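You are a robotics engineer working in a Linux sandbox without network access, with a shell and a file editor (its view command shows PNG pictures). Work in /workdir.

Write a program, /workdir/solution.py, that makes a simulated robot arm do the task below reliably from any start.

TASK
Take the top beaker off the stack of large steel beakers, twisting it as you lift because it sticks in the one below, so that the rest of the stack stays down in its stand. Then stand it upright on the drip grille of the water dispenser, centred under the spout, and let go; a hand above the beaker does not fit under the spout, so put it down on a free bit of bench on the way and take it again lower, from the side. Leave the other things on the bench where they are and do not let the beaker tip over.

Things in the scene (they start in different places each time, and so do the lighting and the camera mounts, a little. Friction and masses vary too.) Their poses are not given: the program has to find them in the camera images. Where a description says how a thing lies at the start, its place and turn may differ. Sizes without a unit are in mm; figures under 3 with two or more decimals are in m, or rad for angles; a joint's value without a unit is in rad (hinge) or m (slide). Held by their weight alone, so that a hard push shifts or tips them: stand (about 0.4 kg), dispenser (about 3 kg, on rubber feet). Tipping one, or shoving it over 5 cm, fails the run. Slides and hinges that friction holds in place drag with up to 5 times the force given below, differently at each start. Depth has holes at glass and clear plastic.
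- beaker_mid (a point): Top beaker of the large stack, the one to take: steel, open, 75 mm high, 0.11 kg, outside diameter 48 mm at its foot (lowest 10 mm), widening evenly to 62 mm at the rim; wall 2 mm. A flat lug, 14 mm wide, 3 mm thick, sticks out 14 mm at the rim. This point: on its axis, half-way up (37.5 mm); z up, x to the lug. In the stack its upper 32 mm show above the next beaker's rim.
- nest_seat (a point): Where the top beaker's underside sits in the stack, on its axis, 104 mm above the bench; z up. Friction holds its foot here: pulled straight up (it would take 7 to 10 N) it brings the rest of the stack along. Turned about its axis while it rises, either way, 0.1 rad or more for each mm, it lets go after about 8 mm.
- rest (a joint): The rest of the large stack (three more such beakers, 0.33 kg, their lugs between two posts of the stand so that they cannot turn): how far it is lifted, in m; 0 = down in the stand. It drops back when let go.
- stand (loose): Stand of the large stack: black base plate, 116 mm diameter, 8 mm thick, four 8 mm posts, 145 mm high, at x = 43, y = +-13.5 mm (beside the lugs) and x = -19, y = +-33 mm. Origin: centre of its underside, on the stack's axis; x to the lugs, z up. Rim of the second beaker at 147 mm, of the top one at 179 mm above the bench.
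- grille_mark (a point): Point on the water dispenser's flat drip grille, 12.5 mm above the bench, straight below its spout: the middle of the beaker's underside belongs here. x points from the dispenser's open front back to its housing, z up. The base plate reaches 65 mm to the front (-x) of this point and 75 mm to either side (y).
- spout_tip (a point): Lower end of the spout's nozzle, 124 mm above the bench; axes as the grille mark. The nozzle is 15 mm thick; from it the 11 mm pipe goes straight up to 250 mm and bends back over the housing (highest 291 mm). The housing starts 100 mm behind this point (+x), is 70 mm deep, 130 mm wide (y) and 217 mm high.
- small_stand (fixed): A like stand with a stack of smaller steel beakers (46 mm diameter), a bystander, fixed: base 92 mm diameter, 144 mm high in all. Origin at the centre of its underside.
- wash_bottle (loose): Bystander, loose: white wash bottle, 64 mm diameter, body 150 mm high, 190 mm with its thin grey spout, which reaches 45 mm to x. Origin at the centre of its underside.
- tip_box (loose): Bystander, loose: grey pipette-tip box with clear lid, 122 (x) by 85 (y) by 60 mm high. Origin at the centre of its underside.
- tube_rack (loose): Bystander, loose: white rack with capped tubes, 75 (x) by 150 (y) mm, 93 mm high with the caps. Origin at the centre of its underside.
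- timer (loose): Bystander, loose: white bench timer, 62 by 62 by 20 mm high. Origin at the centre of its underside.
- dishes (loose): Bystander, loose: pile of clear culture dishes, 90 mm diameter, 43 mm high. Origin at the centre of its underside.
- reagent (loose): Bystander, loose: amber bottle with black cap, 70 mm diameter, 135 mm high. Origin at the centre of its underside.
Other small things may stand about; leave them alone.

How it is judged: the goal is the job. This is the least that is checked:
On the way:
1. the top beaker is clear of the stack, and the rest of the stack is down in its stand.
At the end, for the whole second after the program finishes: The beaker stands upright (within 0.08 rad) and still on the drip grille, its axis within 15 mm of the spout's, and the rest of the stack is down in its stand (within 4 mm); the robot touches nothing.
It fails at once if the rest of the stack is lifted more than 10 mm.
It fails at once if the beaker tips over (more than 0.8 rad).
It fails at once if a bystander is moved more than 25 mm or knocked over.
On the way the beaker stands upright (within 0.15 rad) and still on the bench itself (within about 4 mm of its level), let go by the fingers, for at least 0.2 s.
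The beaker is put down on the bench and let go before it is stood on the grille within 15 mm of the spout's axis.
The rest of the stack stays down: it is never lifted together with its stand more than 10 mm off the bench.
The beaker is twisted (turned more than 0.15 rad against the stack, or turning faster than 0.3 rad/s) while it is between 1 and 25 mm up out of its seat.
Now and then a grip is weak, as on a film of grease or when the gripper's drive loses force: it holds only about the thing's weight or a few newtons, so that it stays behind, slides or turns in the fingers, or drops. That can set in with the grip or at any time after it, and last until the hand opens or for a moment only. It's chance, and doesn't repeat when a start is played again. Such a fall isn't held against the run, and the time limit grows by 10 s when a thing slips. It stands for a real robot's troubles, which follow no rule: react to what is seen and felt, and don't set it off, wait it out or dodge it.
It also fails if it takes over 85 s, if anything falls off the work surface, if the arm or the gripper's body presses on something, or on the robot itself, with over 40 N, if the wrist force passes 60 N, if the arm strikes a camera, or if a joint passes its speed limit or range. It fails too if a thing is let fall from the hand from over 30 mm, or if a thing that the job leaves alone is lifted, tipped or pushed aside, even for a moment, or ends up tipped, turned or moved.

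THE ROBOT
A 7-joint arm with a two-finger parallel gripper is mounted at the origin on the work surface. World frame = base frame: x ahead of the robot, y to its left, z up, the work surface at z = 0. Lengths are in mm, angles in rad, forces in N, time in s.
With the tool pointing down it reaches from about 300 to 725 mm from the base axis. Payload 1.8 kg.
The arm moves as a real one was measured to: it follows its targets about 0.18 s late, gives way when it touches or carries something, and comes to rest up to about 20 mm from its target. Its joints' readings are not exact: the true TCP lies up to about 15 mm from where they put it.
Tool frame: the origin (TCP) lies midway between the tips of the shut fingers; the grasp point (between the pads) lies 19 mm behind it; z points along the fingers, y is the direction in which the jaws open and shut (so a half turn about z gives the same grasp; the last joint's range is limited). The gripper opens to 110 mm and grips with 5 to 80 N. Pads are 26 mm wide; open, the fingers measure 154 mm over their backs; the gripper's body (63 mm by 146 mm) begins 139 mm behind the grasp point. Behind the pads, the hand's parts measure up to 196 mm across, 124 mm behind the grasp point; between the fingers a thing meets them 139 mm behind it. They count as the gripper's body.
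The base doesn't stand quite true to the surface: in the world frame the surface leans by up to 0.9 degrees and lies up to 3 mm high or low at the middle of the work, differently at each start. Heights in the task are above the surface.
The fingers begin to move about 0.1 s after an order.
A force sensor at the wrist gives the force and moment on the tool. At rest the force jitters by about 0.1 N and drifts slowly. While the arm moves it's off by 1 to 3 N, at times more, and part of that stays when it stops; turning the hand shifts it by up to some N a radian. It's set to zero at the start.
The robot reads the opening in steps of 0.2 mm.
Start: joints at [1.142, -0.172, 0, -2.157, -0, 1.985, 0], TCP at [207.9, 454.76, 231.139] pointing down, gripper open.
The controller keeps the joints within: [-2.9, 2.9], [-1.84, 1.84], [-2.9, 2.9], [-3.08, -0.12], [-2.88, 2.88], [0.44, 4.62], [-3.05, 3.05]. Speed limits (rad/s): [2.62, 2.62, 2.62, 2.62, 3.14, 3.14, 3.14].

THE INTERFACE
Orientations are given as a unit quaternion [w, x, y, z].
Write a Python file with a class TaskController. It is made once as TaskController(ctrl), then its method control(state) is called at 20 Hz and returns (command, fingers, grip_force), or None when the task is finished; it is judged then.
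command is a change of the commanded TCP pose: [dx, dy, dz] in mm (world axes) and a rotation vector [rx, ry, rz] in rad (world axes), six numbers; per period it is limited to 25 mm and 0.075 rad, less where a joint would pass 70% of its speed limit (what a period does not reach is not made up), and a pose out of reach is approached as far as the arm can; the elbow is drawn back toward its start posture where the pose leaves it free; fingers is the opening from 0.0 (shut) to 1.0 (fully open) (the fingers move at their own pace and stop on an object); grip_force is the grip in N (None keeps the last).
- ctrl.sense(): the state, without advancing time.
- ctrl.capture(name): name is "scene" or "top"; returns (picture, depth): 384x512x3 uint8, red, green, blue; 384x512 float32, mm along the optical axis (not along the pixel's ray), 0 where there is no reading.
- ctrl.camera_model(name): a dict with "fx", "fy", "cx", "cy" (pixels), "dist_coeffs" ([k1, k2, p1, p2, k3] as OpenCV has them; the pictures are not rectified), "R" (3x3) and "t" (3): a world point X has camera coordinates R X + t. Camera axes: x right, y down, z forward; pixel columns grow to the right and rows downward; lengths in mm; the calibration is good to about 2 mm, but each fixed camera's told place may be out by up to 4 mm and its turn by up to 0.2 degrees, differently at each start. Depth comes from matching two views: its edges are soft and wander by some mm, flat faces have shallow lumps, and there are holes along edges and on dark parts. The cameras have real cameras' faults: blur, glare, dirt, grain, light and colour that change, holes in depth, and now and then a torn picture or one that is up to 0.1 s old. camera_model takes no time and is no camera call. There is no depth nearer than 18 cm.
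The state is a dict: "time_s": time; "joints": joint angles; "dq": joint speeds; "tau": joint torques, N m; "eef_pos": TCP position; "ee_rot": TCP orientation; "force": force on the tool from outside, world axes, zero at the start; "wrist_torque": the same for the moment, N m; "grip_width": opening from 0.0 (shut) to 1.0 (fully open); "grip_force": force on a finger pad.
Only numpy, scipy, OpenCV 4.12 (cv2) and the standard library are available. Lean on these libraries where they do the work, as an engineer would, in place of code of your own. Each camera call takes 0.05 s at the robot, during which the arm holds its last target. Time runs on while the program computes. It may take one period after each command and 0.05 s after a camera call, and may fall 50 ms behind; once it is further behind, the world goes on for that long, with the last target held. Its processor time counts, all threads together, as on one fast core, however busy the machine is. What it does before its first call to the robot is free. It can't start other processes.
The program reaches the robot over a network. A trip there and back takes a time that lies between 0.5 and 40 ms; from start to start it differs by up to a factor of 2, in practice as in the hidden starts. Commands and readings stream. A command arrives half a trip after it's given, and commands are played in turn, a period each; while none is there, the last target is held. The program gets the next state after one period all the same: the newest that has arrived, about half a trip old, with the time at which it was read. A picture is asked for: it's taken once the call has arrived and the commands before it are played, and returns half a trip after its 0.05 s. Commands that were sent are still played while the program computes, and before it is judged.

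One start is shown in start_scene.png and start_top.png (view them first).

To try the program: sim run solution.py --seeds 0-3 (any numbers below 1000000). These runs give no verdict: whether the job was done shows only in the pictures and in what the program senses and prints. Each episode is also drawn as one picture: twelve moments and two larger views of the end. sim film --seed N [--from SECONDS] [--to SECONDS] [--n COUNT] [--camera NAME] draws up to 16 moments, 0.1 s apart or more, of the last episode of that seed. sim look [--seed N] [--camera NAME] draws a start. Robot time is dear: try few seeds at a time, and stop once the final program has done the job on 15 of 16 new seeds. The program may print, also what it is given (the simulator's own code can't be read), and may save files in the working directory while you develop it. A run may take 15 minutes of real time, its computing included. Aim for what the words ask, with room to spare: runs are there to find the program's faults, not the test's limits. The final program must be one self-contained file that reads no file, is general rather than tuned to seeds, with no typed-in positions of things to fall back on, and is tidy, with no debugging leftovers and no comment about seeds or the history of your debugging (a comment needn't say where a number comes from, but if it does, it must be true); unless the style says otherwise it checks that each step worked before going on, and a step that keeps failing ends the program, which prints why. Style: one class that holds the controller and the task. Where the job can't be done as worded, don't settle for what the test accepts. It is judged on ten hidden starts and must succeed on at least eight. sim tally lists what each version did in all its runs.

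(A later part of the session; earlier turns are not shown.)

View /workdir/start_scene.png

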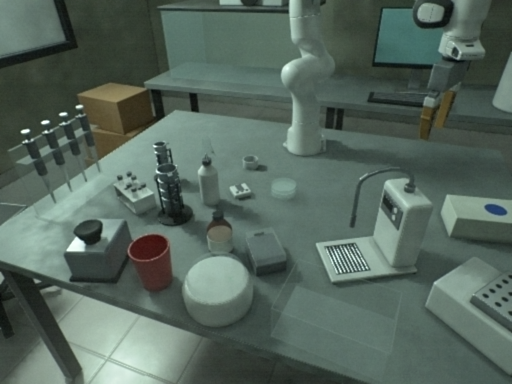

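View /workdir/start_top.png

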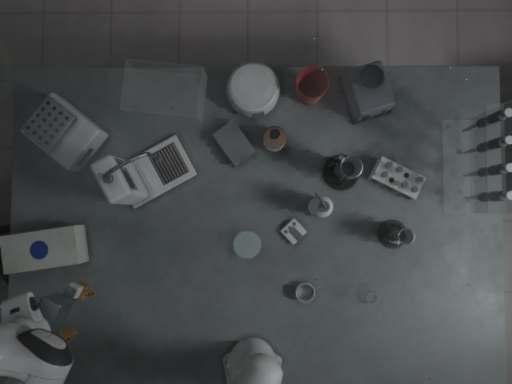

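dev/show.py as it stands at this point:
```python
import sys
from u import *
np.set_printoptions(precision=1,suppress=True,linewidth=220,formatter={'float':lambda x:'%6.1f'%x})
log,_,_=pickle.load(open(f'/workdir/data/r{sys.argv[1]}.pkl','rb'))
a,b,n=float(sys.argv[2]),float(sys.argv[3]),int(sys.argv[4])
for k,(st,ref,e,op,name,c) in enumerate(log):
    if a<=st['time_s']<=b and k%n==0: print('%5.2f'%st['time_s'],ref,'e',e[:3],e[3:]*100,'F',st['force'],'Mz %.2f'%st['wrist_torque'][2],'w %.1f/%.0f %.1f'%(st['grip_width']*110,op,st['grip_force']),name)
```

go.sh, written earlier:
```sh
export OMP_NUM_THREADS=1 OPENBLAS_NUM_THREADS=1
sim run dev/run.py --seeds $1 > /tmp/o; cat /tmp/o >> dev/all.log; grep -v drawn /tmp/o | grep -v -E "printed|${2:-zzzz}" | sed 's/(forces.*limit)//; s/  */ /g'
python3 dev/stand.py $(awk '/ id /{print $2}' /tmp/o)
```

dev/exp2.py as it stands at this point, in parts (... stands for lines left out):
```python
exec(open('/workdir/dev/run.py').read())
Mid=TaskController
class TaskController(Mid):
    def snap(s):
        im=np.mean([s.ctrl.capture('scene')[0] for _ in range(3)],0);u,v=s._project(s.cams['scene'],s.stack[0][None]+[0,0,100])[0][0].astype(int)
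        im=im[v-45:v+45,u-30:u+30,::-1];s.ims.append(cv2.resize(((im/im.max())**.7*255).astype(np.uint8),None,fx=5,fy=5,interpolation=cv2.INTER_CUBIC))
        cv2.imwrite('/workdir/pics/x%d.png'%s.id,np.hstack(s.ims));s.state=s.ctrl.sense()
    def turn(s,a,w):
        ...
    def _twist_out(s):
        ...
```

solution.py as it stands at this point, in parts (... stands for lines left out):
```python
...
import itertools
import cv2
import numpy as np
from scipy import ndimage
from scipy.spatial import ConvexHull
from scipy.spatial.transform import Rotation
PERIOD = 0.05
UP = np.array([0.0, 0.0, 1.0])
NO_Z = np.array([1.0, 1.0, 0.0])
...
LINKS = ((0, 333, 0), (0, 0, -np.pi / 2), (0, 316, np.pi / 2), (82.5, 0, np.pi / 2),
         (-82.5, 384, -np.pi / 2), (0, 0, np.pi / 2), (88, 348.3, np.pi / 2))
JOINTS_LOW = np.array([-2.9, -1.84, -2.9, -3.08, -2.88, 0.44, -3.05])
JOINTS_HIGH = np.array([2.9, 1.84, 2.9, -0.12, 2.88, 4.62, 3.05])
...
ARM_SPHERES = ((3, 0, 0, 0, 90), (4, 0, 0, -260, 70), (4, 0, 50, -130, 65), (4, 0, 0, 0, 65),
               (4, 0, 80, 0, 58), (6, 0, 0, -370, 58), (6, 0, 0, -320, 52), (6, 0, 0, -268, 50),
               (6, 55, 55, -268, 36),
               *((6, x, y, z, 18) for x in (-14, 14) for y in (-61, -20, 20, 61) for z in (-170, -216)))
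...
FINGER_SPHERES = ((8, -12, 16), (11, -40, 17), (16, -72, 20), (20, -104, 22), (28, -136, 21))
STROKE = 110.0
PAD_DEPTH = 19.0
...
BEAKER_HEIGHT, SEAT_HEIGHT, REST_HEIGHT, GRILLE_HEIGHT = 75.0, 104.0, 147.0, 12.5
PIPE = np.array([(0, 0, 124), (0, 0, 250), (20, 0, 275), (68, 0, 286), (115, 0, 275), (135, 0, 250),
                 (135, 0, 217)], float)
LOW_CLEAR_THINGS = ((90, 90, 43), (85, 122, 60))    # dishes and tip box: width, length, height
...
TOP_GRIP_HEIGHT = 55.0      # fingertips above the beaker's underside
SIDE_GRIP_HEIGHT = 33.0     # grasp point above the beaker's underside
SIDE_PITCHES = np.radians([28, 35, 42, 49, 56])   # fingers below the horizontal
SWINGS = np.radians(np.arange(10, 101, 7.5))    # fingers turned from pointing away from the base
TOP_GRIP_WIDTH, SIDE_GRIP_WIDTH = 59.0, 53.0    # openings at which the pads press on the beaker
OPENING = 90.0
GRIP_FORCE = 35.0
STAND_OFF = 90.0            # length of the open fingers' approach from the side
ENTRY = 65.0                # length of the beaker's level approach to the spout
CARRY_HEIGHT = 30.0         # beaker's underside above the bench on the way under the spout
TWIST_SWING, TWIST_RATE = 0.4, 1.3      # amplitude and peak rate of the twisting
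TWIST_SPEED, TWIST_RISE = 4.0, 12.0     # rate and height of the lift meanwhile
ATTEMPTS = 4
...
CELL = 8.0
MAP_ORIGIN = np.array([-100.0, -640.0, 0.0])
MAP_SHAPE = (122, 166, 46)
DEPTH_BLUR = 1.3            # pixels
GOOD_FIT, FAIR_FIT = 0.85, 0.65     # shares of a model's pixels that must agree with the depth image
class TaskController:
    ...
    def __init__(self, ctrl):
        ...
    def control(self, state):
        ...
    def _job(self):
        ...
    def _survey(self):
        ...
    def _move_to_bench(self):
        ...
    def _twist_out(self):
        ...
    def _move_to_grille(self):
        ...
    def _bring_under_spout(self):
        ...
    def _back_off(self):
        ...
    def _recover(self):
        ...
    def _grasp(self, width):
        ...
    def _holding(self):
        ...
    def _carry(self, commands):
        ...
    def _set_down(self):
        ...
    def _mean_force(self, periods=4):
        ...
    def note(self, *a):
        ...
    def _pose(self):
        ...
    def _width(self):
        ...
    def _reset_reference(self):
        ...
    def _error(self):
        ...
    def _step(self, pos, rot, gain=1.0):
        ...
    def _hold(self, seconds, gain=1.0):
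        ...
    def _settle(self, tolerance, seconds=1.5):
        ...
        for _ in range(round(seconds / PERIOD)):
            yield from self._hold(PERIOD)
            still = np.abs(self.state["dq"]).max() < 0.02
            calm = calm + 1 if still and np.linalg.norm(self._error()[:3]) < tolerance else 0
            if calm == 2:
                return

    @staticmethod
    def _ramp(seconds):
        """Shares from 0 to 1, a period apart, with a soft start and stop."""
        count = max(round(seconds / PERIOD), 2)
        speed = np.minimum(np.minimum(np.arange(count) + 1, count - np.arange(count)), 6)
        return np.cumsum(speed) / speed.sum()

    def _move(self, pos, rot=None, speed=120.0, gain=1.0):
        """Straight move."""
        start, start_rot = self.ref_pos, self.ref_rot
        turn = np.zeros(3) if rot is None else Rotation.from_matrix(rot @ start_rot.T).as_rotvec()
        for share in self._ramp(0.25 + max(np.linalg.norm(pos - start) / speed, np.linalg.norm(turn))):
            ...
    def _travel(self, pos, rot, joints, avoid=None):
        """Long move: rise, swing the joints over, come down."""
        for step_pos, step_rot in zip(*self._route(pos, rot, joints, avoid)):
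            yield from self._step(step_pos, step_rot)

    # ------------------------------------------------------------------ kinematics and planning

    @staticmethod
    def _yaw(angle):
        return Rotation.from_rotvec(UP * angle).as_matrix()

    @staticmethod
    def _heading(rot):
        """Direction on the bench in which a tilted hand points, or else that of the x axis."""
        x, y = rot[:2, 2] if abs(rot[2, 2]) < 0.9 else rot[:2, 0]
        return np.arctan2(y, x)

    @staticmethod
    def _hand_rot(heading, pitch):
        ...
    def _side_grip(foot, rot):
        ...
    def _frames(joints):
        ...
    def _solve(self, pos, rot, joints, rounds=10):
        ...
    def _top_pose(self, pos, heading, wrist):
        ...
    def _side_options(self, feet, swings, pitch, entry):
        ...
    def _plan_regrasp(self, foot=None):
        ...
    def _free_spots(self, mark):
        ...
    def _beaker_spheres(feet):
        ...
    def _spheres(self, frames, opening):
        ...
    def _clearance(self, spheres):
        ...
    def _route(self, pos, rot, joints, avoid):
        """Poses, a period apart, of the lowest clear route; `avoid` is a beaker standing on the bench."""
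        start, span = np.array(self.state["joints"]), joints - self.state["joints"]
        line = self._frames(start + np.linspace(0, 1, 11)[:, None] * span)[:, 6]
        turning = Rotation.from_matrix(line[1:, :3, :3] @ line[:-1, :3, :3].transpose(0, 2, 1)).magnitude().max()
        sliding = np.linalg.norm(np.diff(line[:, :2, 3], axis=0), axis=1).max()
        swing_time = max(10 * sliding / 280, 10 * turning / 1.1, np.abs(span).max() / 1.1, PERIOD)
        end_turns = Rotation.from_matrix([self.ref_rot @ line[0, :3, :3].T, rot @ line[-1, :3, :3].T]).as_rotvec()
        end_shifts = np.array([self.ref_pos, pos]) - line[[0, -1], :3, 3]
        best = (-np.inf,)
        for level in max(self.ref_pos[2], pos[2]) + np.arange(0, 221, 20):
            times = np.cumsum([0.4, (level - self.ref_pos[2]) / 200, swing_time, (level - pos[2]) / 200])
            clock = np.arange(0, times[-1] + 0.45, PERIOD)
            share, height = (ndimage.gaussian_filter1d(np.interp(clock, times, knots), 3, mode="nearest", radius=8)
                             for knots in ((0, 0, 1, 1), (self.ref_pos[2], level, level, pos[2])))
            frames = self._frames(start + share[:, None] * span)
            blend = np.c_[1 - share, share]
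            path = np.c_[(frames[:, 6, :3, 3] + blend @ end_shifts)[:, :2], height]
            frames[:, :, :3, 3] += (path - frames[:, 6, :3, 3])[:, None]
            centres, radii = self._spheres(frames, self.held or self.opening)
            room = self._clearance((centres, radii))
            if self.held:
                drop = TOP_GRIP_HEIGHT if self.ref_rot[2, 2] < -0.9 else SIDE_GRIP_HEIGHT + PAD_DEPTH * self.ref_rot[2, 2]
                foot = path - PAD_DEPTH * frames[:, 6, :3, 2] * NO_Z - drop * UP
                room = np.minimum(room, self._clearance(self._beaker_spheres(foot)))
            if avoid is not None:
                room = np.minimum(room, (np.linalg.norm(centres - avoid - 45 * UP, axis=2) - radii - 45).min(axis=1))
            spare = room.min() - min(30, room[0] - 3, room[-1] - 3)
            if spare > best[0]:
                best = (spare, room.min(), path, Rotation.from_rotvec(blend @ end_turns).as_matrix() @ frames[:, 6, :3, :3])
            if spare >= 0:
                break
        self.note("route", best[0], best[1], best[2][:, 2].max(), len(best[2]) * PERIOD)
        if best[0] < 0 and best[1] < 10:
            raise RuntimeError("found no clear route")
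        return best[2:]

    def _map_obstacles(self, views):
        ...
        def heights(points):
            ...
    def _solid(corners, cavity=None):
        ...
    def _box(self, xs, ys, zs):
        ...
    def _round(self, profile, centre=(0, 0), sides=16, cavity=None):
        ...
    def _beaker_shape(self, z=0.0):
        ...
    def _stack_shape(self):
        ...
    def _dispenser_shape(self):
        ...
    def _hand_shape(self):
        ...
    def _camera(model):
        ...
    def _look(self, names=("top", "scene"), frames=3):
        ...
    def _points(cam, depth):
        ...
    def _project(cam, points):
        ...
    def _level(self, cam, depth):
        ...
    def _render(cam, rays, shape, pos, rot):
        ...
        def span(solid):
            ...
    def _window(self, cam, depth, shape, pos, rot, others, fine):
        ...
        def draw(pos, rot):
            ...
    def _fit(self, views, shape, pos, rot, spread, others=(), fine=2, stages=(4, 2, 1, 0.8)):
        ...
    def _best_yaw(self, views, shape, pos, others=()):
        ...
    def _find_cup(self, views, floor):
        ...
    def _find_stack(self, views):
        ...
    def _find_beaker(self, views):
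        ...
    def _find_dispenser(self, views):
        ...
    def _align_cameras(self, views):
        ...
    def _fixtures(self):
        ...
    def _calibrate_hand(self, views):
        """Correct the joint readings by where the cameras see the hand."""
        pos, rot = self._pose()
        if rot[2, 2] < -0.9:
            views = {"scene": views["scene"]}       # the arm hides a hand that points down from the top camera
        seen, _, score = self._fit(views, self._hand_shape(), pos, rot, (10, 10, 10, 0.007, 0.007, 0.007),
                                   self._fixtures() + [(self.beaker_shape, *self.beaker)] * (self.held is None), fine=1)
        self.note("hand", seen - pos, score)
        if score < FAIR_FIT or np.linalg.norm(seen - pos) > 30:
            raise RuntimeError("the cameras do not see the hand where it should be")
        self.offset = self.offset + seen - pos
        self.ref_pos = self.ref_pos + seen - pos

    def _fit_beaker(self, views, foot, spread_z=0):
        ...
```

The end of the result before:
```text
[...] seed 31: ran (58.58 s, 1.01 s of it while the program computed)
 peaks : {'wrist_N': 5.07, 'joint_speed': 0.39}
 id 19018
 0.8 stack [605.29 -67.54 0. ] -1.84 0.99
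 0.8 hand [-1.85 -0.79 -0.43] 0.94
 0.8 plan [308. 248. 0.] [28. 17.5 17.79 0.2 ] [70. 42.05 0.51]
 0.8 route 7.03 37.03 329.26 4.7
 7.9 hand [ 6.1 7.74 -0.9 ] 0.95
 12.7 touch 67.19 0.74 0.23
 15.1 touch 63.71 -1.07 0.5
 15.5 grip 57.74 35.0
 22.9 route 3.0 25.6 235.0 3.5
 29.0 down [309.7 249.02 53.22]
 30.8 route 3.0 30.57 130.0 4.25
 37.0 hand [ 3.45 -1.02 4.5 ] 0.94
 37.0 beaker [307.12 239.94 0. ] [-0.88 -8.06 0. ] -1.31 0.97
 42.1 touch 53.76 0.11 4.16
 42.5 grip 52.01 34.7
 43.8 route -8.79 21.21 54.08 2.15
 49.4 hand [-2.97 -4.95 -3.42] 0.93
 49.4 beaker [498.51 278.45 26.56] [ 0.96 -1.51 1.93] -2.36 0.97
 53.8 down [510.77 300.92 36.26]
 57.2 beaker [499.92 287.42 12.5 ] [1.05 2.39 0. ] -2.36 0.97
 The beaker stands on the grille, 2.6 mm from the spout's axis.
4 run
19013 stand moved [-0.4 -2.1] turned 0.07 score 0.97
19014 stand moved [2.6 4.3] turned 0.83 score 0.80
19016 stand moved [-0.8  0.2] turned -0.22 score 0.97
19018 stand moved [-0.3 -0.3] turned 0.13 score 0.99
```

```bash
cd /workdir; python3 dev/show.py 19014 12.8 20.7 3|cut -c1-125;echo; python3 dev/show.py 19018 42.5 57 4|cut -c1-170; ls -t pics | head -4; python3 - <<'E'
import pickle,numpy as np
np.set_printoptions(precision=2,suppress=True)
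log,_,_=pickle.load(open('data/r19018.pkl','rb'))
for l in log[::20]:
    if l[0]['time_s']>30: print(l[0]['time_s'],l[0]['joints'])
E
```

View /workdir/pics/film_61_4.png

```text
12.93 [ 525.0    0.7  159.0] e [   0.6   -0.6    0.1] [  -0.1    0.2   -0.0] F [   0.3    0.3   -0.4] Mz -0.00 w 57.7/0 34.9 
13.08 [ 524.4    1.3  158.9] e [   0.0    0.0   -0.0] [   0.0   -0.0    0.0] F [   0.5    0.2   -0.4] Mz -0.00 w 57.7/0 34.9 
13.23 [ 524.4    1.3  156.5] e [  -0.0    0.0   -2.4] [   0.0    0.0    0.0] F [   0.4    0.3   -0.4] Mz 0.01 w 57.7/0 34.9 m
13.38 [ 524.4    1.3  152.9] e [  -0.0    0.0   -6.0] [   0.0    0.0   -0.0] F [   0.0    0.3    0.8] Mz 0.00 w 57.7/0 34.9 m
13.53 [ 524.4    1.3  149.3] e [  -0.1    0.0   -9.5] [   0.0    0.0    0.0] F [  -0.5    0.5    2.6] Mz 0.00 w 57.7/0 34.9 m
13.68 [ 524.4    1.3  149.3] e [  -0.2    0.0   -9.5] [   0.0    0.0    5.0] F [  -1.3    0.3    4.5] Mz -0.00 w 57.7/0 34.9 
13.83 [ 524.4    1.3  149.3] e [  -0.6    0.1   -9.5] [   0.0    0.1   15.6] F [  -0.3   -0.1    4.1] Mz -0.05 w 57.7/0 34.9 
13.98 [ 524.4    1.3  149.3] e [  -1.5    0.5   -9.5] [  -0.0    0.4   22.1] F [  -0.9    0.1    4.6] Mz -0.08 w 57.7/0 34.9 
14.13 [ 524.4    1.3  149.3] e [  -1.6    0.7   -9.5] [  -0.1    0.4   17.2] F [  -0.0   -0.3    5.3] Mz -0.07 w 57.7/0 34.9 
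14.28 [ 524.4    1.3  149.3] e [  -1.6    0.9   -9.5] [  -0.2    0.4    7.9] F [  -0.2    0.1    5.6] Mz -0.06 w 57.7/0 34.9 
14.43 [ 524.4    1.3  150.5] e [  -1.6    0.6   -8.2] [  -0.1    0.4    3.3] F [  -0.2   -0.5    4.8] Mz -0.06 w 57.7/0 34.9 
14.58 [ 524.4    1.3  155.6] e [  -1.6    0.3   -3.2] [  -0.1    0.4    1.6] F [   0.3   -0.9    4.0] Mz -0.04 w 57.7/0 34.9 
14.73 [ 524.4    1.3  160.6] e [  -1.7    0.0    1.7] [  -0.1    0.5    0.7] F [   0.1   -0.7    1.9] Mz -0.05 w 57.7/0 35.0 
14.88 [ 524.4    1.3  162.5] e [  -1.6   -0.2    3.5] [  -0.1    0.4    6.7] F [   0.4   -0.6   -0.7] Mz -0.01 w 57.7/0 35.0 
15.03 [ 524.4    1.3  164.3] e [  -1.1   -0.6    5.2] [  -0.1    0.2   22.7] F [   0.8   -0.1   -1.9] Mz -0.05 w 57.7/0 35.0 
15.18 [ 524.4    1.3  166.1] e [   0.3   -1.5    6.9] [  -0.1   -0.4   22.4] F [   0.2    0.5   -2.2] Mz -0.01 w 57.7/0 35.0 
15.33 [ 524.4    1.3  167.5] e [   1.2   -1.6    8.2] [  -0.1   -0.8   12.7] F [  -0.1   -0.1   -3.3] Mz 0.00 w 57.7/0 35.0 m
15.48 [ 524.4    1.3  168.1] e [   1.1   -1.5    8.4] [  -0.1   -0.8   -0.7] F [   0.2    0.1   -3.3] Mz 0.01 w 57.7/0 35.0 m
15.63 [ 524.4    1.3  168.7] e [   0.7   -1.3    8.6] [  -0.2   -0.7  -15.5] F [  -0.4    0.4   -3.0] Mz 0.01 w 57.7/0 35.0 m
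15.78 [ 524.4    1.3  169.3] e [   0.5    0.1    9.1] [  -0.2   -0.7  -29.0] F [   0.3   -0.4   -3.1] Mz 0.04 w 57.7/0 35.0 m
15.93 [ 524.4    1.3  169.9] e [   0.4    1.2    9.5] [  -0.2   -0.7  -33.7] F [   0.2   -0.1   -2.9] Mz 0.03 w 57.7/0 35.0 m
16.08 [ 524.4    1.3  170.5] e [   0.3    0.7   10.0] [  -0.2   -0.7  -30.5] F [   0.6   -1.0   -2.4] Mz 0.02 w 57.7/0 35.0 m
16.23 [ 524.4    1.3  171.1] e [   0.2   -0.9   10.5] [  -0.2   -0.7  -21.0] F [   0.7   -0.3   -1.6] Mz 0.02 w 57.7/0 35.0 m
16.38 [ 524.4    1.3  171.7] e [   0.1   -1.8   11.1] [  -0.2   -0.7   -7.2] F [   0.2    0.3   -2.6] Mz 0.02 w 57.7/0 35.0 m
16.53 [ 524.4    1.3  172.3] e [   0.0   -1.4   11.6] [  -0.2   -0.7    8.1] F [   0.3    0.4   -2.8] Mz -0.01 w 57.7/0 35.0 
16.68 [ 524.4    1.3  172.9] e [  -0.1   -1.2   11.9] [  -0.1   -0.7   23.7] F [  -0.1    0.1   -2.8] Mz -0.02 w 57.7/0 35.0 
16.83 [ 524.4    1.3  173.5] e [  -0.2   -1.1   11.9] [  -0.1   -0.5   32.6] F [  -0.1    1.1   -3.5] Mz -0.01 w 57.7/0 35.0 
16.98 [ 524.4    1.3  174.1] e [  -0.4   -0.3   11.9] [  -0.1   -0.4   32.7] F [   0.2   -0.3   -3.6] Mz 0.00 w 57.7/0 35.0 m
17.13 [ 524.4    1.3  174.7] e [  -0.6    0.9   11.9] [  -0.1   -0.3   25.7] F [  -0.3   -0.2   -2.5] Mz -0.00 w 57.7/0 35.0 
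17.28 [ 524.4    1.3  175.3] e [  -0.7    1.3   12.1] [  -0.1   -0.1   13.5] F [  -0.7    0.4   -2.7] Mz -0.01 w 57.7/0 35.0 
17.43 [ 524.4    1.3  175.9] e [  -0.9    1.3   12.2] [  -0.1   -0.0   -1.4] F [   0.3   -0.1   -3.0] Mz 0.00 w 57.7/0 35.0 m
17.58 [ 524.4    1.3  176.5] e [  -1.0    1.3   12.2] [  -0.1    0.1  -16.8] F [   0.1   -0.1   -3.5] Mz 0.02 w 57.7/0 35.0 m
17.73 [ 524.4    1.3  177.1] e [  -1.3    1.3   12.0] [  -0.1    0.2  -29.7] F [  -0.2   -0.6   -3.0] Mz 0.04 w 57.7/0 35.0 m
17.88 [ 524.4    1.3  177.7] e [  -2.3    1.1   10.0] [  -0.0    0.7  -33.4] F [   0.3   -0.5   -1.5] Mz 0.02 w 57.7/0 35.0 m
18.03 [ 524.4    1.3  178.3] e [  -3.2   -0.2    7.7] [   0.0    1.3  -29.4] F [   0.6   -0.2   -1.2] Mz 0.01 w 57.7/0 35.0 m
18.18 [ 524.4    1.3  178.3] e [  -3.4   -2.2    6.7] [  -0.1    1.4  -12.8] F [  -0.4   -0.1   -1.3] Mz 0.00 w 57.7/0 35.0 m
18.33 [ 524.4    1.3  178.3] e [  -2.9   -2.6    6.8] [  -0.1    1.2   -5.0] F [   0.3    0.1   -1.1] Mz 0.00 w 57.7/0 35.0 m
18.48 [ 524.4    1.3  171.3] e [  -1.6   -1.5    0.2] [  -0.2    0.9   -2.5] F [  -0.2   -0.3   -1.3] Mz -0.01 w 57.7/0 35.0 
18.63 [ 524.4    1.3  171.6] e [  -0.8   -0.5    0.7] [  -0.2    0.6   -1.6] F [   0.1   -0.2   -1.6] Mz 0.01 w 57.7/0 35.0 m
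18.78 [ 524.4    1.3  172.8] e [  -0.4   -0.4    2.0] [  -0.2    0.5   -1.0] F [  -0.1    0.0   -1.4] Mz 0.02 w 57.7/0 35.0 m
18.93 [ 524.4    1.3  174.6] e [   0.6   -0.4    3.8] [  -0.2    0.2   -0.4] F [  -0.3    0.0   -1.2] Mz 0.01 w 57.7/0 35.0 m
19.08 [ 524.4    1.3  176.4] e [   0.7   -0.5    4.2] [  -0.2    0.0   -0.1] F [   0.1    0.2   -1.2] Mz 0.02 w 57.7/0 35.0 m
19.23 [ 524.4    1.3  178.2] e [   0.1   -0.5    3.7] [  -0.2    0.0   -0.0] F [   0.6   -0.3   -1.1] Mz 0.00 w 57.7/0 35.0 m
19.38 [ 524.4    1.3  179.7] e [  -0.2   -0.5    2.8] [  -0.2    0.1    0.0] F [   0.5   -0.2   -1.2] Mz -0.00 w 57.7/0 35.0 
19.53 [ 524.4    1.3  180.3] e [  -0.2   -0.5    1.5] [  -0.2    0.1    0.0] F [  -0.1   -0.1   -1.0] Mz 0.00 w 57.7/0 35.0 m
19.68 [ 524.4    1.3  183.8] e [  -0.2   -0.6    3.8] [  -0.2    0.0    0.0] F [   0.1    0.2   -1.1] Mz 0.00 w 57.7/0 35.0 m
19.83 [ 524.4    1.3  192.3] e [   0.0   -0.6   11.5] [  -0.2   -0.0    0.0] F [   0.2   -0.0   -1.1] Mz 0.01 w 57.7/0 35.0 m
19.98 [ 524.4    1.3  202.5] e [   0.3   -0.7   17.7] [  -0.2   -0.2    0.0] F [   0.1   -1.1   -1.6] Mz 0.01 w 57.7/0 35.0 m
20.13 [ 524.4    1.3  212.8] e [   0.2   -0.8   18.6] [  -0.3   -0.3    0.0] F [   0.2    0.1   -2.0] Mz 0.02 w 57.7/0 35.0 m
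20.28 [ 524.4    1.3  223.0] e [  -0.1   -1.0   17.0] [  -0.3   -0.0    0.0] F [   1.0    0.6   -1.2] Mz 0.00 w 57.7/0 35.0 m
20.43 [ 524.4    1.3  231.6] e [  -0.1   -1.1   14.3] [  -0.3    0.1    0.0] F [  -0.1   -0.4   -0.9] Mz -0.00 w 57.7/0 35.0 
20.58 [ 524.4    1.3  235.0] e [   0.0   -1.3    8.2] [  -0.3    0.2   -0.0] F [  -0.1   -0.4   -0.6] Mz 0.01 w 57.7/0 35.0 m

42.55 [ 301.7  255.9   24.9] e [  -0.0   -0.0    1.2] [   0.0    0.0    0.0] F [  -0.2   -1.0    1.0] Mz -0.02 w 52.0/0 34.7 move_to_grille
42.75 [ 301.7  255.9   32.4] e [   0.0   -0.1    8.7] [  -0.0    0.0   -0.0] F [  -0.3   -0.8    0.3] Mz -0.03 w 52.0/0 34.7 move_to_grille
42.95 [ 301.7  255.9   42.4] e [   0.0   -0.2   18.6] [  -0.0    0.0   -0.0] F [  -0.3   -0.6   -1.5] Mz -0.02 w 52.0/0 34.8 move_to_grille
43.15 [ 301.7  255.9   51.1] e [  -2.6    0.1   24.3] [   0.2    1.1   -0.1] F [  -0.3   -0.7   -1.5] Mz -0.05 w 52.0/0 34.8 move_to_grille
43.35 [ 301.7  255.9   53.6] e [  -4.9   -0.6   14.7] [  -0.3    2.4   -0.1] F [  -0.7   -0.9   -1.6] Mz -0.03 w 52.0/0 34.8 move_to_grille
43.55 [ 301.7  255.9   53.6] e [  -5.0   -1.8    3.2] [  -0.3    2.2    0.5] F [  -0.5   -0.6   -1.3] Mz -0.05 w 52.0/0 34.8 move_to_grille
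43.75 [ 301.7  255.9   53.6] e [  -2.9   -2.2   -0.1] [  -0.1    1.5    0.9] F [  -0.1   -0.9   -1.2] Mz -0.04 w 52.0/0 34.8 move_to_grille
43.95 [ 302.7  256.7   53.7] e [   0.7   -1.1    0.1] [   0.1    0.7    0.2] F [  -0.4   -0.5   -1.1] Mz -0.04 w 52.0/0 34.8 move_to_grille
44.15 [ 312.4  263.8   53.8] e [  11.2    6.6    0.2] [   0.7   -0.4   -4.3] F [  -0.4   -0.9   -1.2] Mz -0.02 w 52.0/0 34.8 move_to_grille
44.35 [ 339.5  279.8   54.0] e [  34.5   20.9   -0.8] [   1.5   -2.4  -15.2] F [  -0.4   -1.6   -1.9] Mz 0.12 w 52.0/0 34.8 move_to_grille
44.55 [ 373.9  292.2   54.1] e [  41.4   19.3   -5.9] [  -0.4   -4.3  -19.9] F [   0.2   -0.6   -0.5] Mz -0.03 w 52.0/0 34.8 move_to_grille
44.75 [ 405.8  295.0   54.1] e [  37.8    5.7   -3.6] [  -1.3   -3.8  -20.9] F [  -0.1   -1.4   -0.6] Mz -0.07 w 52.0/0 34.8 move_to_grille
44.95 [ 432.5  288.8   54.1] e [  34.8   -7.8   -0.3] [  -1.4   -2.0  -22.0] F [  -0.6   -0.1   -1.0] Mz -0.04 w 52.0/0 34.8 move_to_grille
45.15 [ 452.2  275.3   54.1] e [  28.1  -16.2    1.4] [  -1.0    0.0  -22.2] F [  -0.7   -0.9   -1.8] Mz -0.04 w 52.0/0 34.8 move_to_grille
45.35 [ 462.8  259.3   54.1] e [  17.6  -18.9    2.1] [  -0.5    1.3  -19.6] F [  -1.1   -1.8   -1.5] Mz -0.06 w 52.0/0 34.8 move_to_grille
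45.55 [ 465.8  251.0   54.1] e [   9.2  -12.2    2.2] [   0.1    0.7  -11.7] F [  -0.3    0.1   -1.6] Mz -0.05 w 52.0/0 34.8 move_to_grille
45.75 [ 466.1  249.6   54.1] e [   7.0   -4.0    0.2] [   0.2   -0.2   -4.9] F [  -1.5   -0.4   -1.4] Mz -0.02 w 52.0/0 34.8 move_to_grille
45.95 [ 466.1  249.6   54.1] e [   4.7   -0.7   -2.0] [  -0.1   -0.1   -2.1] F [  -0.7   -0.3   -0.9] Mz -0.01 w 52.0/0 34.8 move_to_grille
46.15 [ 466.1  249.6   54.1] e [   2.6   -0.1   -2.5] [  -0.2    0.0   -0.9] F [  -0.5   -0.6   -1.5] Mz -0.04 w 52.0/0 34.8 move_to_grille
46.35 [ 466.1  249.6   54.1] e [   2.2   -0.8   -2.4] [  -0.1    0.1   -0.5] F [  -0.5   -0.6   -1.2] Mz -0.02 w 52.0/0 34.8 move_to_grille
46.55 [ 467.7  251.3   54.1] e [   3.8    0.5   -2.4] [  -0.0    0.1   -0.4] F [  -0.5   -0.4   -1.4] Mz -0.01 w 52.0/0 34.8 move_to_grille
46.75 [ 477.2  261.6   54.1] e [  12.6   11.1   -2.4] [  -0.0    0.2   -0.1] F [  -0.5   -0.7   -1.4] Mz -0.05 w 52.0/0 34.8 move_to_grille
46.95 [ 489.8  275.2   54.1] e [  21.2   19.9   -4.4] [   0.0    0.6    0.4] F [  -0.5   -1.1   -1.2] Mz -0.02 w 52.0/0 34.8 move_to_grille
47.15 [ 502.4  288.8   54.1] e [  20.8   20.4   -7.5] [   0.1    1.1    0.2] F [  -0.9   -1.9   -0.2] Mz -0.03 w 52.0/0 34.8 move_to_grille
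47.35 [ 509.7  296.8   54.1] e [  14.0   12.6   -6.3] [   0.0    0.9   -0.2] F [   0.2   -0.3   -1.0] Mz -0.02 w 52.0/0 34.8 move_to_grille
47.55 [ 510.3  297.3   54.1] e [   4.7    1.3   -1.7] [  -0.1    0.2   -0.5] F [  -0.2   -0.1   -1.0] Mz -0.00 w 52.0/0 34.8 move_to_grille
47.75 [ 510.3  297.3   54.1] e [   1.4   -0.2    2.9] [  -0.0   -0.3   -0.4] F [  -0.9   -0.3   -1.7] Mz -0.01 w 52.0/0 34.8 move_to_grille
47.95 [ 510.3  297.3   54.1] e [   0.1    2.0    4.0] [   0.2   -0.4    0.1] F [  -0.5   -0.7   -1.1] Mz -0.04 w 52.0/0 34.8 move_to_grille
48.15 [ 510.3  297.3   54.1] e [  -0.1    1.0    3.8] [   0.3   -0.3   -0.0] F [  -0.6   -0.3   -1.4] Mz -0.02 w 52.0/0 34.8 move_to_grille
48.35 [ 510.3  297.3   54.1] e [  -0.0   -0.3    3.7] [   0.4   -0.1   -0.2] F [  -0.9   -0.5   -1.3] Mz -0.00 w 52.0/0 34.8 move_to_grille
48.55 [ 510.3  297.3   54.1] e [  -0.3    0.1    3.9] [   0.6   -0.1   -0.2] F [  -0.4   -0.5   -1.2] Mz -0.04 w 52.0/0 34.8 move_to_grille
48.75 [ 510.3  297.3   54.1] e [  -0.5    0.7    4.2] [   0.8   -0.0   -0.2] F [  -0.6   -0.6   -1.4] Mz -0.03 w 52.0/0 34.8 move_to_grille
48.95 [ 507.5  292.9   50.7] e [  -1.5    0.7    2.0] [   0.9    0.5   -0.3] F [  -0.8   -0.4   -1.3] Mz -0.03 w 52.0/0 34.8 move_to_grille/move
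49.64 [ 509.1  298.3   50.7] e [   0.1    6.0    1.9] [   0.9    0.5   -0.3] F [  -0.6   -0.8   -1.2] Mz -0.05 w 52.0/0 34.8 move_to_grille/move
49.84 [ 509.3  298.8   50.7] e [   0.7    3.1    1.0] [   0.6    0.5   -0.1] F [  -0.5    0.1   -2.0] Mz -0.03 w 52.0/0 34.8 move_to_grille/settle/hold
50.04 [ 509.3  298.8   50.7] e [   1.4   -0.6    0.1] [   0.4    0.6   -0.5] F [  -0.5   -0.4   -1.4] Mz 0.01 w 52.0/0 34.8 move_to_grille/settle/hold
50.24 [ 509.3  298.8   50.7] e [   0.1    0.4   -0.2] [   0.2    0.4   -0.1] F [  -0.4   -0.6   -1.6] Mz -0.02 w 52.0/0 34.8 move_to_grille/settle/hold
50.44 [ 509.3  298.8   50.7] e [  -0.6    1.2   -0.3] [   0.1    0.3    0.2] F [  -0.6   -0.4   -1.3] Mz -0.04 w 52.0/0 34.8 move_to_grille/settle/hold
50.64 [ 509.3  298.8   50.7] e [  -0.2    0.3   -0.2] [   0.0    0.1    0.1] F [  -0.7   -0.8   -1.4] Mz -0.02 w 52.0/0 34.8 move_to_grille/settle/hold
50.84 [ 509.3  298.8   50.7] e [   0.1   -0.2   -0.1] [  -0.0    0.0    0.1] F [  -0.7   -0.7   -1.3] Mz -0.02 w 52.0/0 34.8 move_to_grille/settle/hold
51.04 [ 509.3  298.8   50.7] e [  -0.2    0.2   -0.0] [   0.0    0.0    0.1] F [  -0.7   -0.5   -1.3] Mz -0.02 w 52.0/0 34.8 move_to_grille/settle/hold
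51.24 [ 509.3  298.8   50.7] e [  -0.3    0.4    0.1] [   0.1    0.0    0.2] F [  -0.7   -0.6   -1.2] Mz -0.02 w 52.0/0 34.8 move_to_grille/set_down/settle/hold
51.44 [ 509.3  298.8   50.7] e [  -0.1    0.2    0.2] [   0.1   -0.0    0.1] F [  -0.8   -0.6   -1.5] Mz -0.03 w 52.0/0 34.8 move_to_grille/set_down/settle/hold
51.64 [ 509.3  298.8   50.7] e [  -0.1    0.2    0.2] [   0.1   -0.1    0.1] F [  -0.7   -0.7   -1.5] Mz -0.02 w 52.0/0 34.8 move_to_grille/set_down/settle/hold
51.84 [ 509.3  298.8   50.7] e [  -0.1    0.3    0.3] [   0.1   -0.1    0.1] F [  -0.7   -0.3   -1.5] Mz -0.03 w 52.0/0 34.8 move_to_grille/set_down/mean_force/hold
52.04 [ 509.3  298.8   49.8] e [  -0.2    0.4   -0.5] [   0.2   -0.1    0.1] F [  -0.6   -0.5   -1.4] Mz -0.01 w 52.0/0 34.8 move_to_grille/set_down
52.24 [ 509.3  298.8   46.2] e [  -0.1    0.4   -4.0] [   0.2   -0.1    0.1] F [  -0.7   -0.5   -1.4] Mz -0.01 w 52.0/0 34.8 move_to_grille/set_down
52.44 [ 509.3  298.8   42.6] e [  -0.2    0.6   -7.6] [   0.3   -0.1    0.1] F [  -0.7   -0.3   -1.5] Mz -0.01 w 52.0/0 34.8 move_to_grille/set_down
52.64 [ 509.3  298.8   39.0] e [  -0.3    0.8  -11.1] [   0.3   -0.1    0.1] F [  -0.5   -0.5   -1.1] Mz -0.02 w 52.0/0 34.8 move_to_grille/set_down
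52.84 [ 509.3  298.8   35.4] e [   0.2    0.6  -13.3] [   0.2   -0.2    0.1] F [  -0.5   -0.1   -1.2] Mz -0.02 w 52.0/0 34.8 move_to_grille/set_down
53.04 [ 509.3  298.8   31.8] e [   1.5    0.1  -13.4] [  -0.4   -0.6    0.1] F [  -0.8   -0.5   -1.0] Mz -0.02 w 52.0/0 34.8 move_to_grille/set_down
53.24 [ 509.3  298.8   28.2] e [   2.7   -0.0  -13.1] [  -0.8   -1.0    0.2] F [  -1.0   -0.5   -1.3] Mz -0.01 w 52.0/0 34.8 move_to_grille/set_down
53.44 [ 509.3  298.8   24.6] e [   2.3   -0.4  -13.6] [  -1.1   -1.3    0.2] F [  -0.4   -0.3   -1.8] Mz -0.01 w 52.0/0 34.8 move_to_grille/set_down
53.64 [ 509.3  298.8   21.0] e [   0.4   -1.4  -15.5] [  -1.3   -0.9    0.3] F [  -1.3   -0.8    0.3] Mz 0.02 w 52.0/0 34.7 move_to_grille/set_down
53.84 [ 509.3  298.8   21.3] e [  -1.5   -2.1  -15.0] [  -1.2    0.2    0.1] F [  -1.2   -0.8    1.5] Mz 0.07 w 52.0/0 34.7 move_to_grille/set_down
54.04 [ 509.3  298.8   21.3] e [  -1.9   -2.3  -15.0] [  -1.0    0.6   -0.0] F [  -1.0   -0.6    1.0] Mz 0.07 w 52.0/0 34.7 move_to_grille/set_down/hold
54.24 [ 509.3  298.8   21.3] e [  -1.9   -2.3  -15.0] [  -1.1    0.6   -0.0] F [  -0.9   -0.5   -0.3] Mz -0.01 w 57.0/90 0.0 move_to_grille/set_down/hold
54.44 [ 509.3  298.8   21.3] e [  -1.5   -1.8  -13.9] [  -1.0    0.4    0.0] F [  -1.1   -0.5   -0.1] Mz -0.01 w 89.3/90 0.0 move_to_grille/set_down/hold
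54.64 [ 510.0  299.8   35.2] e [  -0.7   -0.7    0.5] [  -0.0   -0.0   -0.0] F [  -0.8   -0.6   -0.1] Mz -0.01 w 90.1/90 0.0 move_to_grille/back_off/move
54.84 [ 506.0  295.4   38.3] e [  -4.7   -5.0    3.6] [   0.0    0.0    0.0] F [  -0.8   -0.8   -0.3] Mz -0.00 w 90.1/90 0.0 move_to_grille/back_off/move
55.04 [ 500.6  289.6   42.4] e [ -11.1   -9.0    7.8] [   0.1    0.0    0.3] F [  -1.0   -0.8   -0.1] Mz -0.02 w 90.1/90 0.0 move_to_grille/back_off/move
55.24 [ 495.3  283.8   46.5] e [ -15.2  -10.2   13.9] [   0.4   -0.4    0.9] F [  -0.8   -0.3   -0.5] Mz -0.02 w 90.1/90 0.0 move_to_grille/back_off/move
55.44 [ 490.0  278.0   50.6] e [ -13.6   -9.7   16.6] [   0.8   -0.7    1.1] F [  -0.4   -0.5   -0.7] Mz -0.01 w 90.1/90 0.0 move_to_grille/back_off/move
55.64 [ 486.8  274.6   53.0] e [  -8.8   -6.8   10.3] [   1.2    0.3    0.2] F [  -0.4   -0.2   -0.2] Mz -0.01 w 90.1/90 0.0 move_to_grille/back_off/move
55.84 [ 483.6  271.1   55.5] e [  -6.7   -3.9    4.0] [   1.4    1.4   -0.1] F [  -0.5   -1.1   -0.2] Mz -0.04 w 90.1/90 0.0 move_to_grille/back_off/move
56.04 [ 473.1  259.7   63.5] e [ -12.5  -12.1    8.6] [   1.4    1.5   -0.4] F [  -0.2   -0.2   -0.4] Mz -0.01 w 90.1/90 0.0 move_to_grille/back_off/move
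56.24 [ 461.6  247.2   72.4] e [ -15.3  -16.9   14.5] [   1.0    0.6   -0.8] F [  -1.1   -1.0   -0.7] Mz 0.00 w 90.1/90 0.0 move_to_grille/back_off/move
56.44 [ 456.6  241.8   76.2] e [ -10.3   -9.1    9.0] [   0.3    0.4   -0.5] F [  -1.8   -0.9   -0.1] Mz -0.03 w 90.1/90 0.0 move_to_grille/back_off/move
56.64 [ 456.6  241.8   76.2] e [  -2.8   -1.1   -1.9] [  -0.5    1.0    0.1] F [  -0.5   -0.8   -0.6] Mz -0.04 w 90.1/90 0.0 move_to_grille/back_off/hold
a.png
film_61_31.png
film_61_17.png
film_61_10.png
30.6667 [ 0.62 -0.35  0.06 -2.73  0.02  2.4  -1.24]
31.6667 [ 0.62 -0.41  0.02 -2.67  0.03  2.23 -1.15]
32.6667 [ 0.44 -0.37 -0.11 -2.62  0.28  1.97 -0.6 ]
33.6667 [ 0.24 -0.17 -0.23 -2.58  0.57  1.82 -0.02]
34.6667 [ 0.04  0.12 -0.27 -2.51  0.88  1.73  0.38]
35.6667 [-0.09  0.25 -0.13 -2.47  0.92  1.79  0.34]
37.15 [-0.17  0.24 -0.05 -2.48  0.92  1.81  0.34]
38.15 [-0.21  0.24  0.01 -2.52  0.92  1.86  0.32]
39.15 [-0.21  0.3   0.11 -2.55  1.02  1.94  0.29]
40.15 [-0.19  0.32  0.15 -2.57  1.07  1.99  0.27]
41.15 [-0.19  0.32  0.16 -2.57  1.07  1.99  0.27]
42.15 [-0.19  0.32  0.16 -2.57  1.07  1.99  0.27]
43.15 [-0.19  0.3   0.16 -2.57  1.07  1.99  0.27]
44.15 [-0.2   0.21  0.16 -2.61  1.06  1.95  0.32]
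45.15 [-0.12  0.17  0.21 -2.73  1.86  2.14  0.21]
46.15 [-0.03  0.04  0.23 -2.86  2.42  2.24  0.16]
47.15 [ 0.04  0.06  0.22 -2.81  2.49  2.27  0.15]
48.15 [ 0.15  0.17  0.17 -2.68  2.54  2.32  0.15]
49.6417 [ 0.21  0.16  0.11 -2.68  2.55  2.32  0.15]
50.6417 [ 0.26  0.16  0.08 -2.67  2.56  2.32  0.17]
51.6417 [ 0.29  0.16  0.05 -2.67  2.56  2.32  0.17]
52.6417 [ 0.31  0.16  0.03 -2.67  2.56  2.32  0.17]
53.6417 [ 0.32  0.21  0.02 -2.66  2.57  2.27  0.17]
54.6417 [ 0.32  0.22  0.02 -2.66  2.57  2.26  0.15]
55.6417 [ 0.31  0.16 -0.   -2.73  2.54  2.26  0.15]
56.6417 [ 0.26 -0.06 -0.05 -2.9   2.41  2.26  0.21]
```

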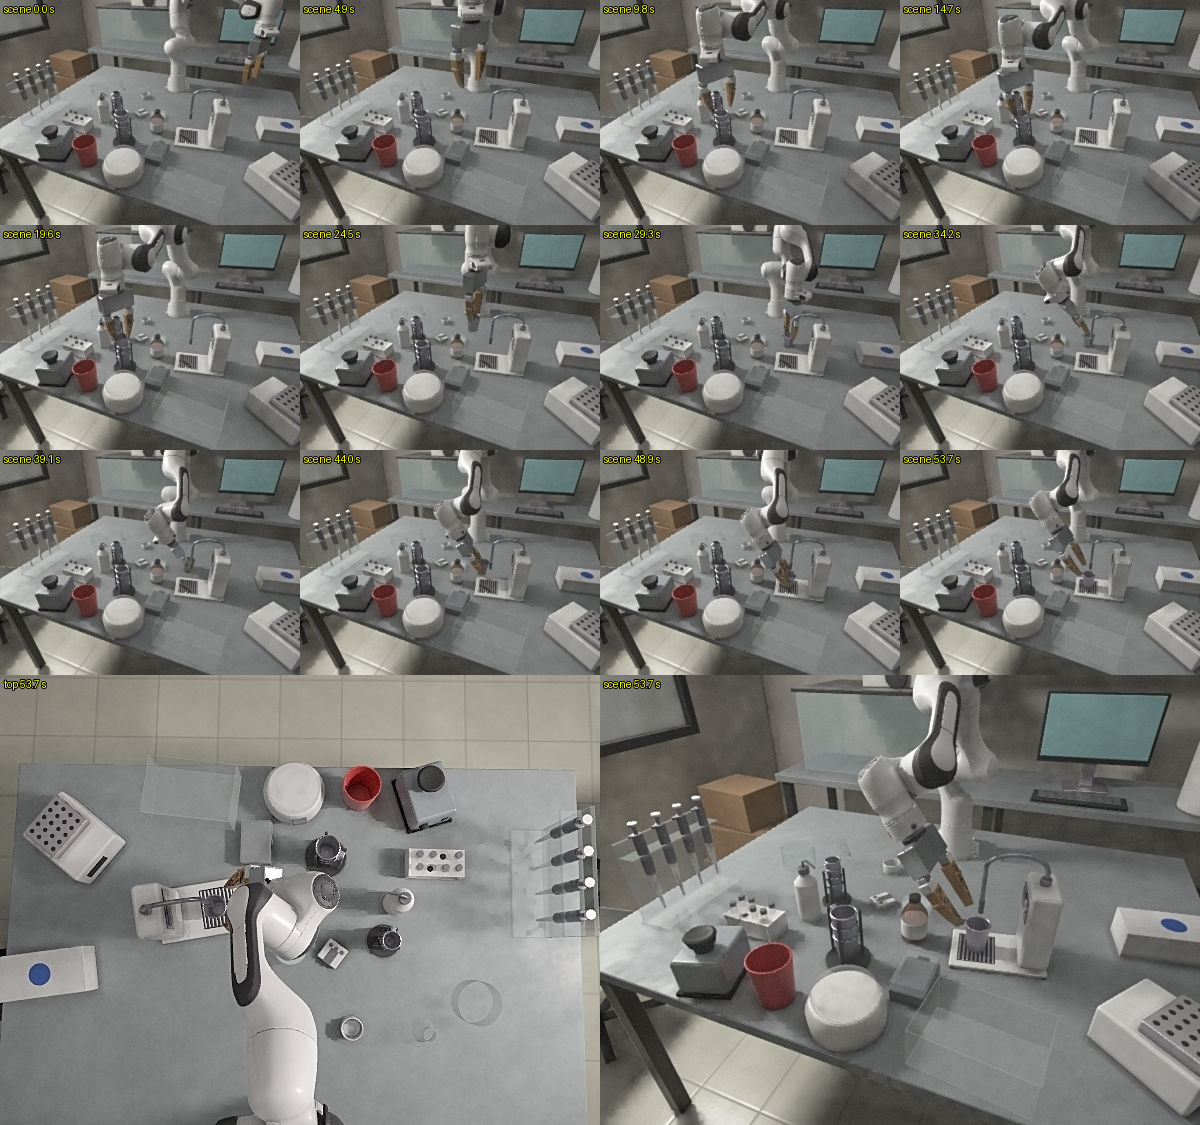

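```bash
cd /workdir; python3 - <<'E'
s=open('solution.py').read()
s=s.replace('''            path = np.c_[(frames[:, 6, :3, 3] + blend @ end_shifts)[:, :2], height]
''','''            path = blend @ ends if low_carry else frames[:, 6, :3, 3] + blend @ (ends - line[[0, -1], :3, 3])
            path[:, 2] = height
''').replace('''        end_shifts = np.array([self.ref_pos, pos]) - line[[0, -1], :3, 3]
''','''        ends = np.array([self.ref_pos, pos])
        low_carry = self.held and not self._points_down(rot)    # this one goes in a straight line
''').replace('''                drop = TOP_GRIP_HEIGHT if self.ref_rot[2, 2] < -0.9 else SIDE_GRIP_HEIGHT + PAD_DEPTH * self.ref_rot[2, 2]
                foot = path - PAD_DEPTH * frames[:, 6, :3, 2] * NO_Z - drop * UP
''','''                foot = path - (self._side_grip(0, frames[:, 6, :3, :3]) if low_carry else TOP_GRIP_HEIGHT * UP)
''').replace("if rot[2, 2] < -0.9:","if self._points_down(rot):").replace('''    @staticmethod
    def _hand_rot''','''    @staticmethod
    def _points_down(rot):
        return rot[2, 2] < -0.95

    @staticmethod
    def _hand_rot''')
open('solution.py','w').write(s)
s=open('dev/run.py').read()
s=s.replace("        g=s.job;","        if s.held and (st['grip_force']<30 or abs(s._width()-s.held)>.6) and st['time_s']>getattr(s,'tw',0): s.tw=st['time_s']+1;s.note('WEAK',s._width(),st['grip_force'])\n        g=s.job;")
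open('dev/run.py','w').write(s)
E
bash dev/go.sh 5-9,11-13 'route|stack|peaks'; grep -E "peaks|route" /tmp/o | awk '/route/{printf "%s/%s ",$3,$4} /peaks/{print $0}' | sed 's/peaks.*limit)//'
```

```text
seed 5: ran (58.57 s, 1.53 s of it while the program computed)
 id 28058
 1.0 hand [-5.75 -2.42 0.01] 0.91
 1.0 plan [404. 296. 0.] [28. 40. 41.1 0.68] [55. 59.13 0.56]
 8.9 hand [10.18 11.08 -1.67] 0.95
 15.0 touch 67.44 0.7 0.39
 17.3 touch 59.48 -0.01 3.84
 17.7 grip 57.74 34.84
 32.6 down [406.92 297.88 53.41]
 40.6 hand [-0.66 -3.7 5.27] 0.97
 40.6 beaker [394.55 288.21 0. ] [-9.45 -7.79 0. ] -1.57 0.98
 45.8 touch 54.0 -0.04 2.21
 46.2 grip 51.76 34.71
 51.2 hand [-3.26 -0.37 -2.05] 0.92
 51.2 beaker [544.05 369.24 28.3 ] [-0.82 0.21 1.91] -1.83 0.98
 53.8 down [552.96 385.14 35.31]
 57.2 beaker [546.89 370.42 12.5 ] [-0.9 1.21 0. ] -1.83 0.97
 The beaker stands on the grille, 1.5 mm from the spout's axis.
seed 6: ran (60.2 s, 1.56 s of it while the program computed)
 id 28062
 1.2 hand [-10.24 -1.29 -2.65] 0.93
 1.2 plan [284. 344. 0.] [28. 32.5 30.31 0.37] [55. 43.24 0.43]
 9.9 hand [10.73 6.81 0.59] 0.95
 16.4 touch 59.48 0.01 4.48
 16.8 grip 57.74 34.86
 32.4 down [285.23 345.8 56.12]
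 40.3 hand [-0.4 -3.88 4.26] 0.96
 40.3 beaker [272.71 343.09 0. ] [-11.29 -0.91 0. ] -1.31 0.94
 45.4 touch 54.0 -0.23 2.24
 45.8 grip 51.76 34.71
 52.7 hand [-2.21 -1.11 -2.49] 0.94
 52.7 beaker [540.71 190.66 28.21] [-1.48 -1.46 3. ] -2.09 0.97
 55.5 down [556.62 208.92 34.24]
 58.9 beaker [545.16 194.96 12.5 ] [1.38 2.19 0. ] -2.09 0.96
 The beaker stands on the grille, 2.6 mm from the spout's axis.
seed 7: ran (56.28 s, 1.46 s of it while the program computed)
 id 28064
 1.0 hand [-7.76 -2.31 -1.17] 0.93
 1.0 plan [236. 344. 0.] [28. 47.5 37.29 0.54] [70. 49.66 0.57]
 8.8 hand [ 4.45 8.62 -1.28] 0.89
 14.8 touch 59.48 0.47 4.44
 15.2 grip 57.74 34.85
 31.6 down [236.76 344.36 53.42]
 38.0 hand [ 3.34 -2.29 6.95] 0.92
 38.0 beaker [233.38 328.15 0. ] [ -2.62 -15.85 0. ] 2.36 0.98
 43.2 touch 54.0 -0.08 2.63
 43.6 grip 52.01 34.75
 48.9 hand [-0.18 -3.15 -3.22] 0.93
 48.9 beaker [460. 301.49 27.51] [-1.09 -0.38 1.82] 3.14 0.98
 51.5 down [465.95 324.15 34.52]
 54.9 beaker [461.06 307.24 12.5 ] [-0.23 1.33 0. ] 1.57 1.0
 The beaker stands on the grille, 1.3 mm from the spout's axis.
seed 8: ran (56.94 s, 1.54 s of it while the program computed)
 id 28067
 0.9 hand [-6.1 -1.37 -3.48] 0.94
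 0.9 plan [428. 200. 0.] [28. 32.5 28.17 0.56] [55. 43.64 0.5 ]
 8.6 hand [8.75 8.76 3.43] 0.95
 14.9 touch 60.97 0.75 0.39
 15.3 grip 57.74 34.9
 29.4 down [430.1 201.12 54.42]
 37.3 hand [ 0.58 -4.35 2.57] 0.97
 37.3 beaker [420.48 198.49 0. ] [-7.52 -1.51 0. ] 1.31 0.99
 42.5 touch 53.76 0.08 2.45
 42.9 grip 51.76 34.7
 49.1 hand [-2.62 -1.28 -4.1 ] 0.93
 49.1 beaker [570.46 302.39 25.96] [-0.51 1.04 2.17] 1.05 0.99
 52.2 down [581.69 317.93 33.84]
 55.6 beaker [572.63 303.82 12.5 ] [0.9 0.91 0. ] 1.05 1.0
 The beaker stands on the grille, 1.3 mm from the spout's axis.
seed 9: ran (55.5 s, 0.82 s of it while the program computed)
 id 1478
 0.7 hand [-2.66 0.28 -1.81] 0.95
 0.7 plan [404. 200. 0.] [28. 55. 36.83 0.82] [70. 47.51 0.65]
 8.0 hand [9.13 6.34 2.29] 0.91
 14.2 touch 64.71 0.76 0.48
 15.6 touch 59.48 0.02 3.83
 16.0 grip 57.74 34.91
 29.7 down [406.92 201.67 53.07]
 37.7 hand [ 2.86 -1.12 1.85] 0.95
 37.7 beaker [399.88 202.37 0. ] [-4.12 2.37 0. ] -1.57 0.98
 42.9 touch 54.0 0.1 3.48
 43.3 grip 52.01 34.71
 48.3 hand [-2.77 -0.38 -0.2 ] 0.93
 48.3 beaker [529.86 293.24 30.12] [-0.73 0.58 0.66] -1.57 0.97
 50.8 down [535.85 309.85 36.18]
 54.1 beaker [532.6 294.88 12.5 ] [-0.23 1.72 0. ] -1.57 0.98
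 The beaker stands on the grille, 1.7 mm from the spout's axis.
seed 11: ran (54.64 s, 1.24 s of it while the program computed)
 id 2019
 0.8 hand [-11.19 -2.12 -1.02] 0.94
 0.8 plan [236. 296. 0.] [28. 70. 43.2 0.83] [85. 44.69 0.68]
 8.6 hand [9.4 6.57 1.17] 0.94
 15.0 touch 60.97 -0.87 0.45
 15.4 grip 57.74 34.88
 29.6 down [236.91 296.73 55.2 ]
 36.1 hand [-4.41 1.69 2.87] 0.86
 36.1 beaker [230.27 287.37 0. ] [-5.73 -8.63 0. ] -0.79 0.96
 41.3 touch 54.75 0.24 2.63
 41.7 grip 52.76 34.75
 47.4 hand [ 0.42 -2.74 0.93] 0.89
 47.4 beaker [408.14 308.67 30.37] [ 1.34 0.8 -0.87] 0.0 0.97
 50.0 down [398.16 326.96 39.21]
 53.3 beaker [404.55 313.86 12.5 ] [-2.34 2.36 0. ] -1.31 0.98
 The beaker stands on the grille, 3.3 mm from the spout's axis.
seed 12: ran (57.17 s, 1.53 s of it while the program computed)
 id 2224
 0.8 hand [-3.69 1.03 -6.37] 0.92
 0.8 plan [212. 296. 0.] [28. 62.5 35.62 0.77] [70. 45.59 0.45]
 8.8 hand [ 3.85 9.33 -0.66] 0.96
 14.0 touch 61.22 0.8 0.36
 14.4 grip 57.74 34.87
 29.6 down [212.66 296.14 53.44]
 37.6 hand [ 2.63 -0.82 4.47] 0.89
 37.6 beaker [208.74 284.05 0. ] [ -3.26 -11.95 0. ] -0.79 0.95
 42.8 touch 54.0 0.07 3.7
 43.2 grip 52.26 34.66
 49.7 hand [ 0.88 -2.47 0.71] 0.93
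 49.7 beaker [491.32 206.31 30.95] [1.86 0.42 0.14] 3.14 0.95
 52.5 down [488.38 226.03 36.27]
 55.9 beaker [488.35 210.5 12.5 ] [-0.56 1.74 0. ] -1.57 0.97
 The beaker stands on the grille, 1.8 mm from the spout's axis.
seed 13: ran (55.31 s, 0.95 s of it while the program computed)
 id 2499
 0.7 hand [-5.03 0.15 -5.27] 0.95
 0.7 plan [308. 224. 0.] [28. 40. 40.32 0.46] [70. 42.59 0.48]
 8.0 hand [4.03 7.86 2.38] 0.95
 12.7 touch 69.19 0.72 0.28
 14.3 touch 59.23 0.14 4.76
 14.7 grip 57.74 34.82
 28.2 down [309.87 225.53 53.97]
 36.2 hand [ 4.61 -1.05 3.79] 0.97
 36.2 beaker [305.06 221.13 0. ] [-2.94 -2.87 0. ] -1.31 0.97
 41.3 touch 53.76 -0.01 5.33
 41.7 grip 52.26 34.66
 46.8 hand [-0.12 -2.63 -1.6 ] 0.94
 46.8 beaker [494.94 280.19 28. ] [-0.69 -0.5 1.03] -1.83 0.95
 50.6 down [503.37 302.05 36.37]
 53.9 beaker [495.52 286.63 12.5 ] [-0.23 2.45 0. ] -1.83 0.91
 The beaker stands on the grille, 2.5 mm from the spout's axis.
8 run
28058 stand moved [-1.5  1.6] turned -0.02 score 0.98
28062 stand moved [ 3.8 -0.4] turned 0.03 score 0.99
28064 stand moved [3.2 0.9] turned 0.34 score 0.95
28067 stand moved [-1.   0.2] turned -0.20 score 0.95
1478 stand moved [-0.7  2.9] turned 0.07 score 0.98
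2019 stand moved [4.1 0. ] turned 0.36 score 0.97
2224 stand moved [-3.2 -0. ] turned -0.31 score 0.96
2499 stand moved [-1.2  2.4] turned -0.26 score 0.93
  : {'wrist_N': 4.97, 'joint_speed': 0.4}
20.61/50.61 3.0/25.6 3.0/30.84 3.0/31.1   : {'wrist_N': 5.98, 'joint_speed': 0.41}
4.64/34.64 3.0/25.6 3.0/31.56 -0.93/21.68   : {'wrist_N': 6.93, 'joint_speed': 0.4}
0.18/30.18 0.65/23.25 0.41/28.63 1.72/28.94   : {'wrist_N': 5.6, 'joint_speed': 0.4}
7.63/37.63 3.0/25.6 3.0/31.16 3.0/29.06   : {'wrist_N': 5.3, 'joint_speed': 0.4}
14.01/44.01 3.0/25.6 3.0/30.54 3.0/30.61   : {'wrist_N': 6.45, 'joint_speed': 0.4}
3.76/33.76 3.0/25.6 3.0/31.61 -4.97/25.03   : {'wrist_N': 4.7, 'joint_speed': 0.4}
8.46/38.46 3.0/25.6 3.0/31.54 -0.1/24.55   : {'wrist_N': 5.24, 'joint_speed': 0.39}
6.48/36.48 3.0/25.6 3.0/31.37 3.0/30.37
```

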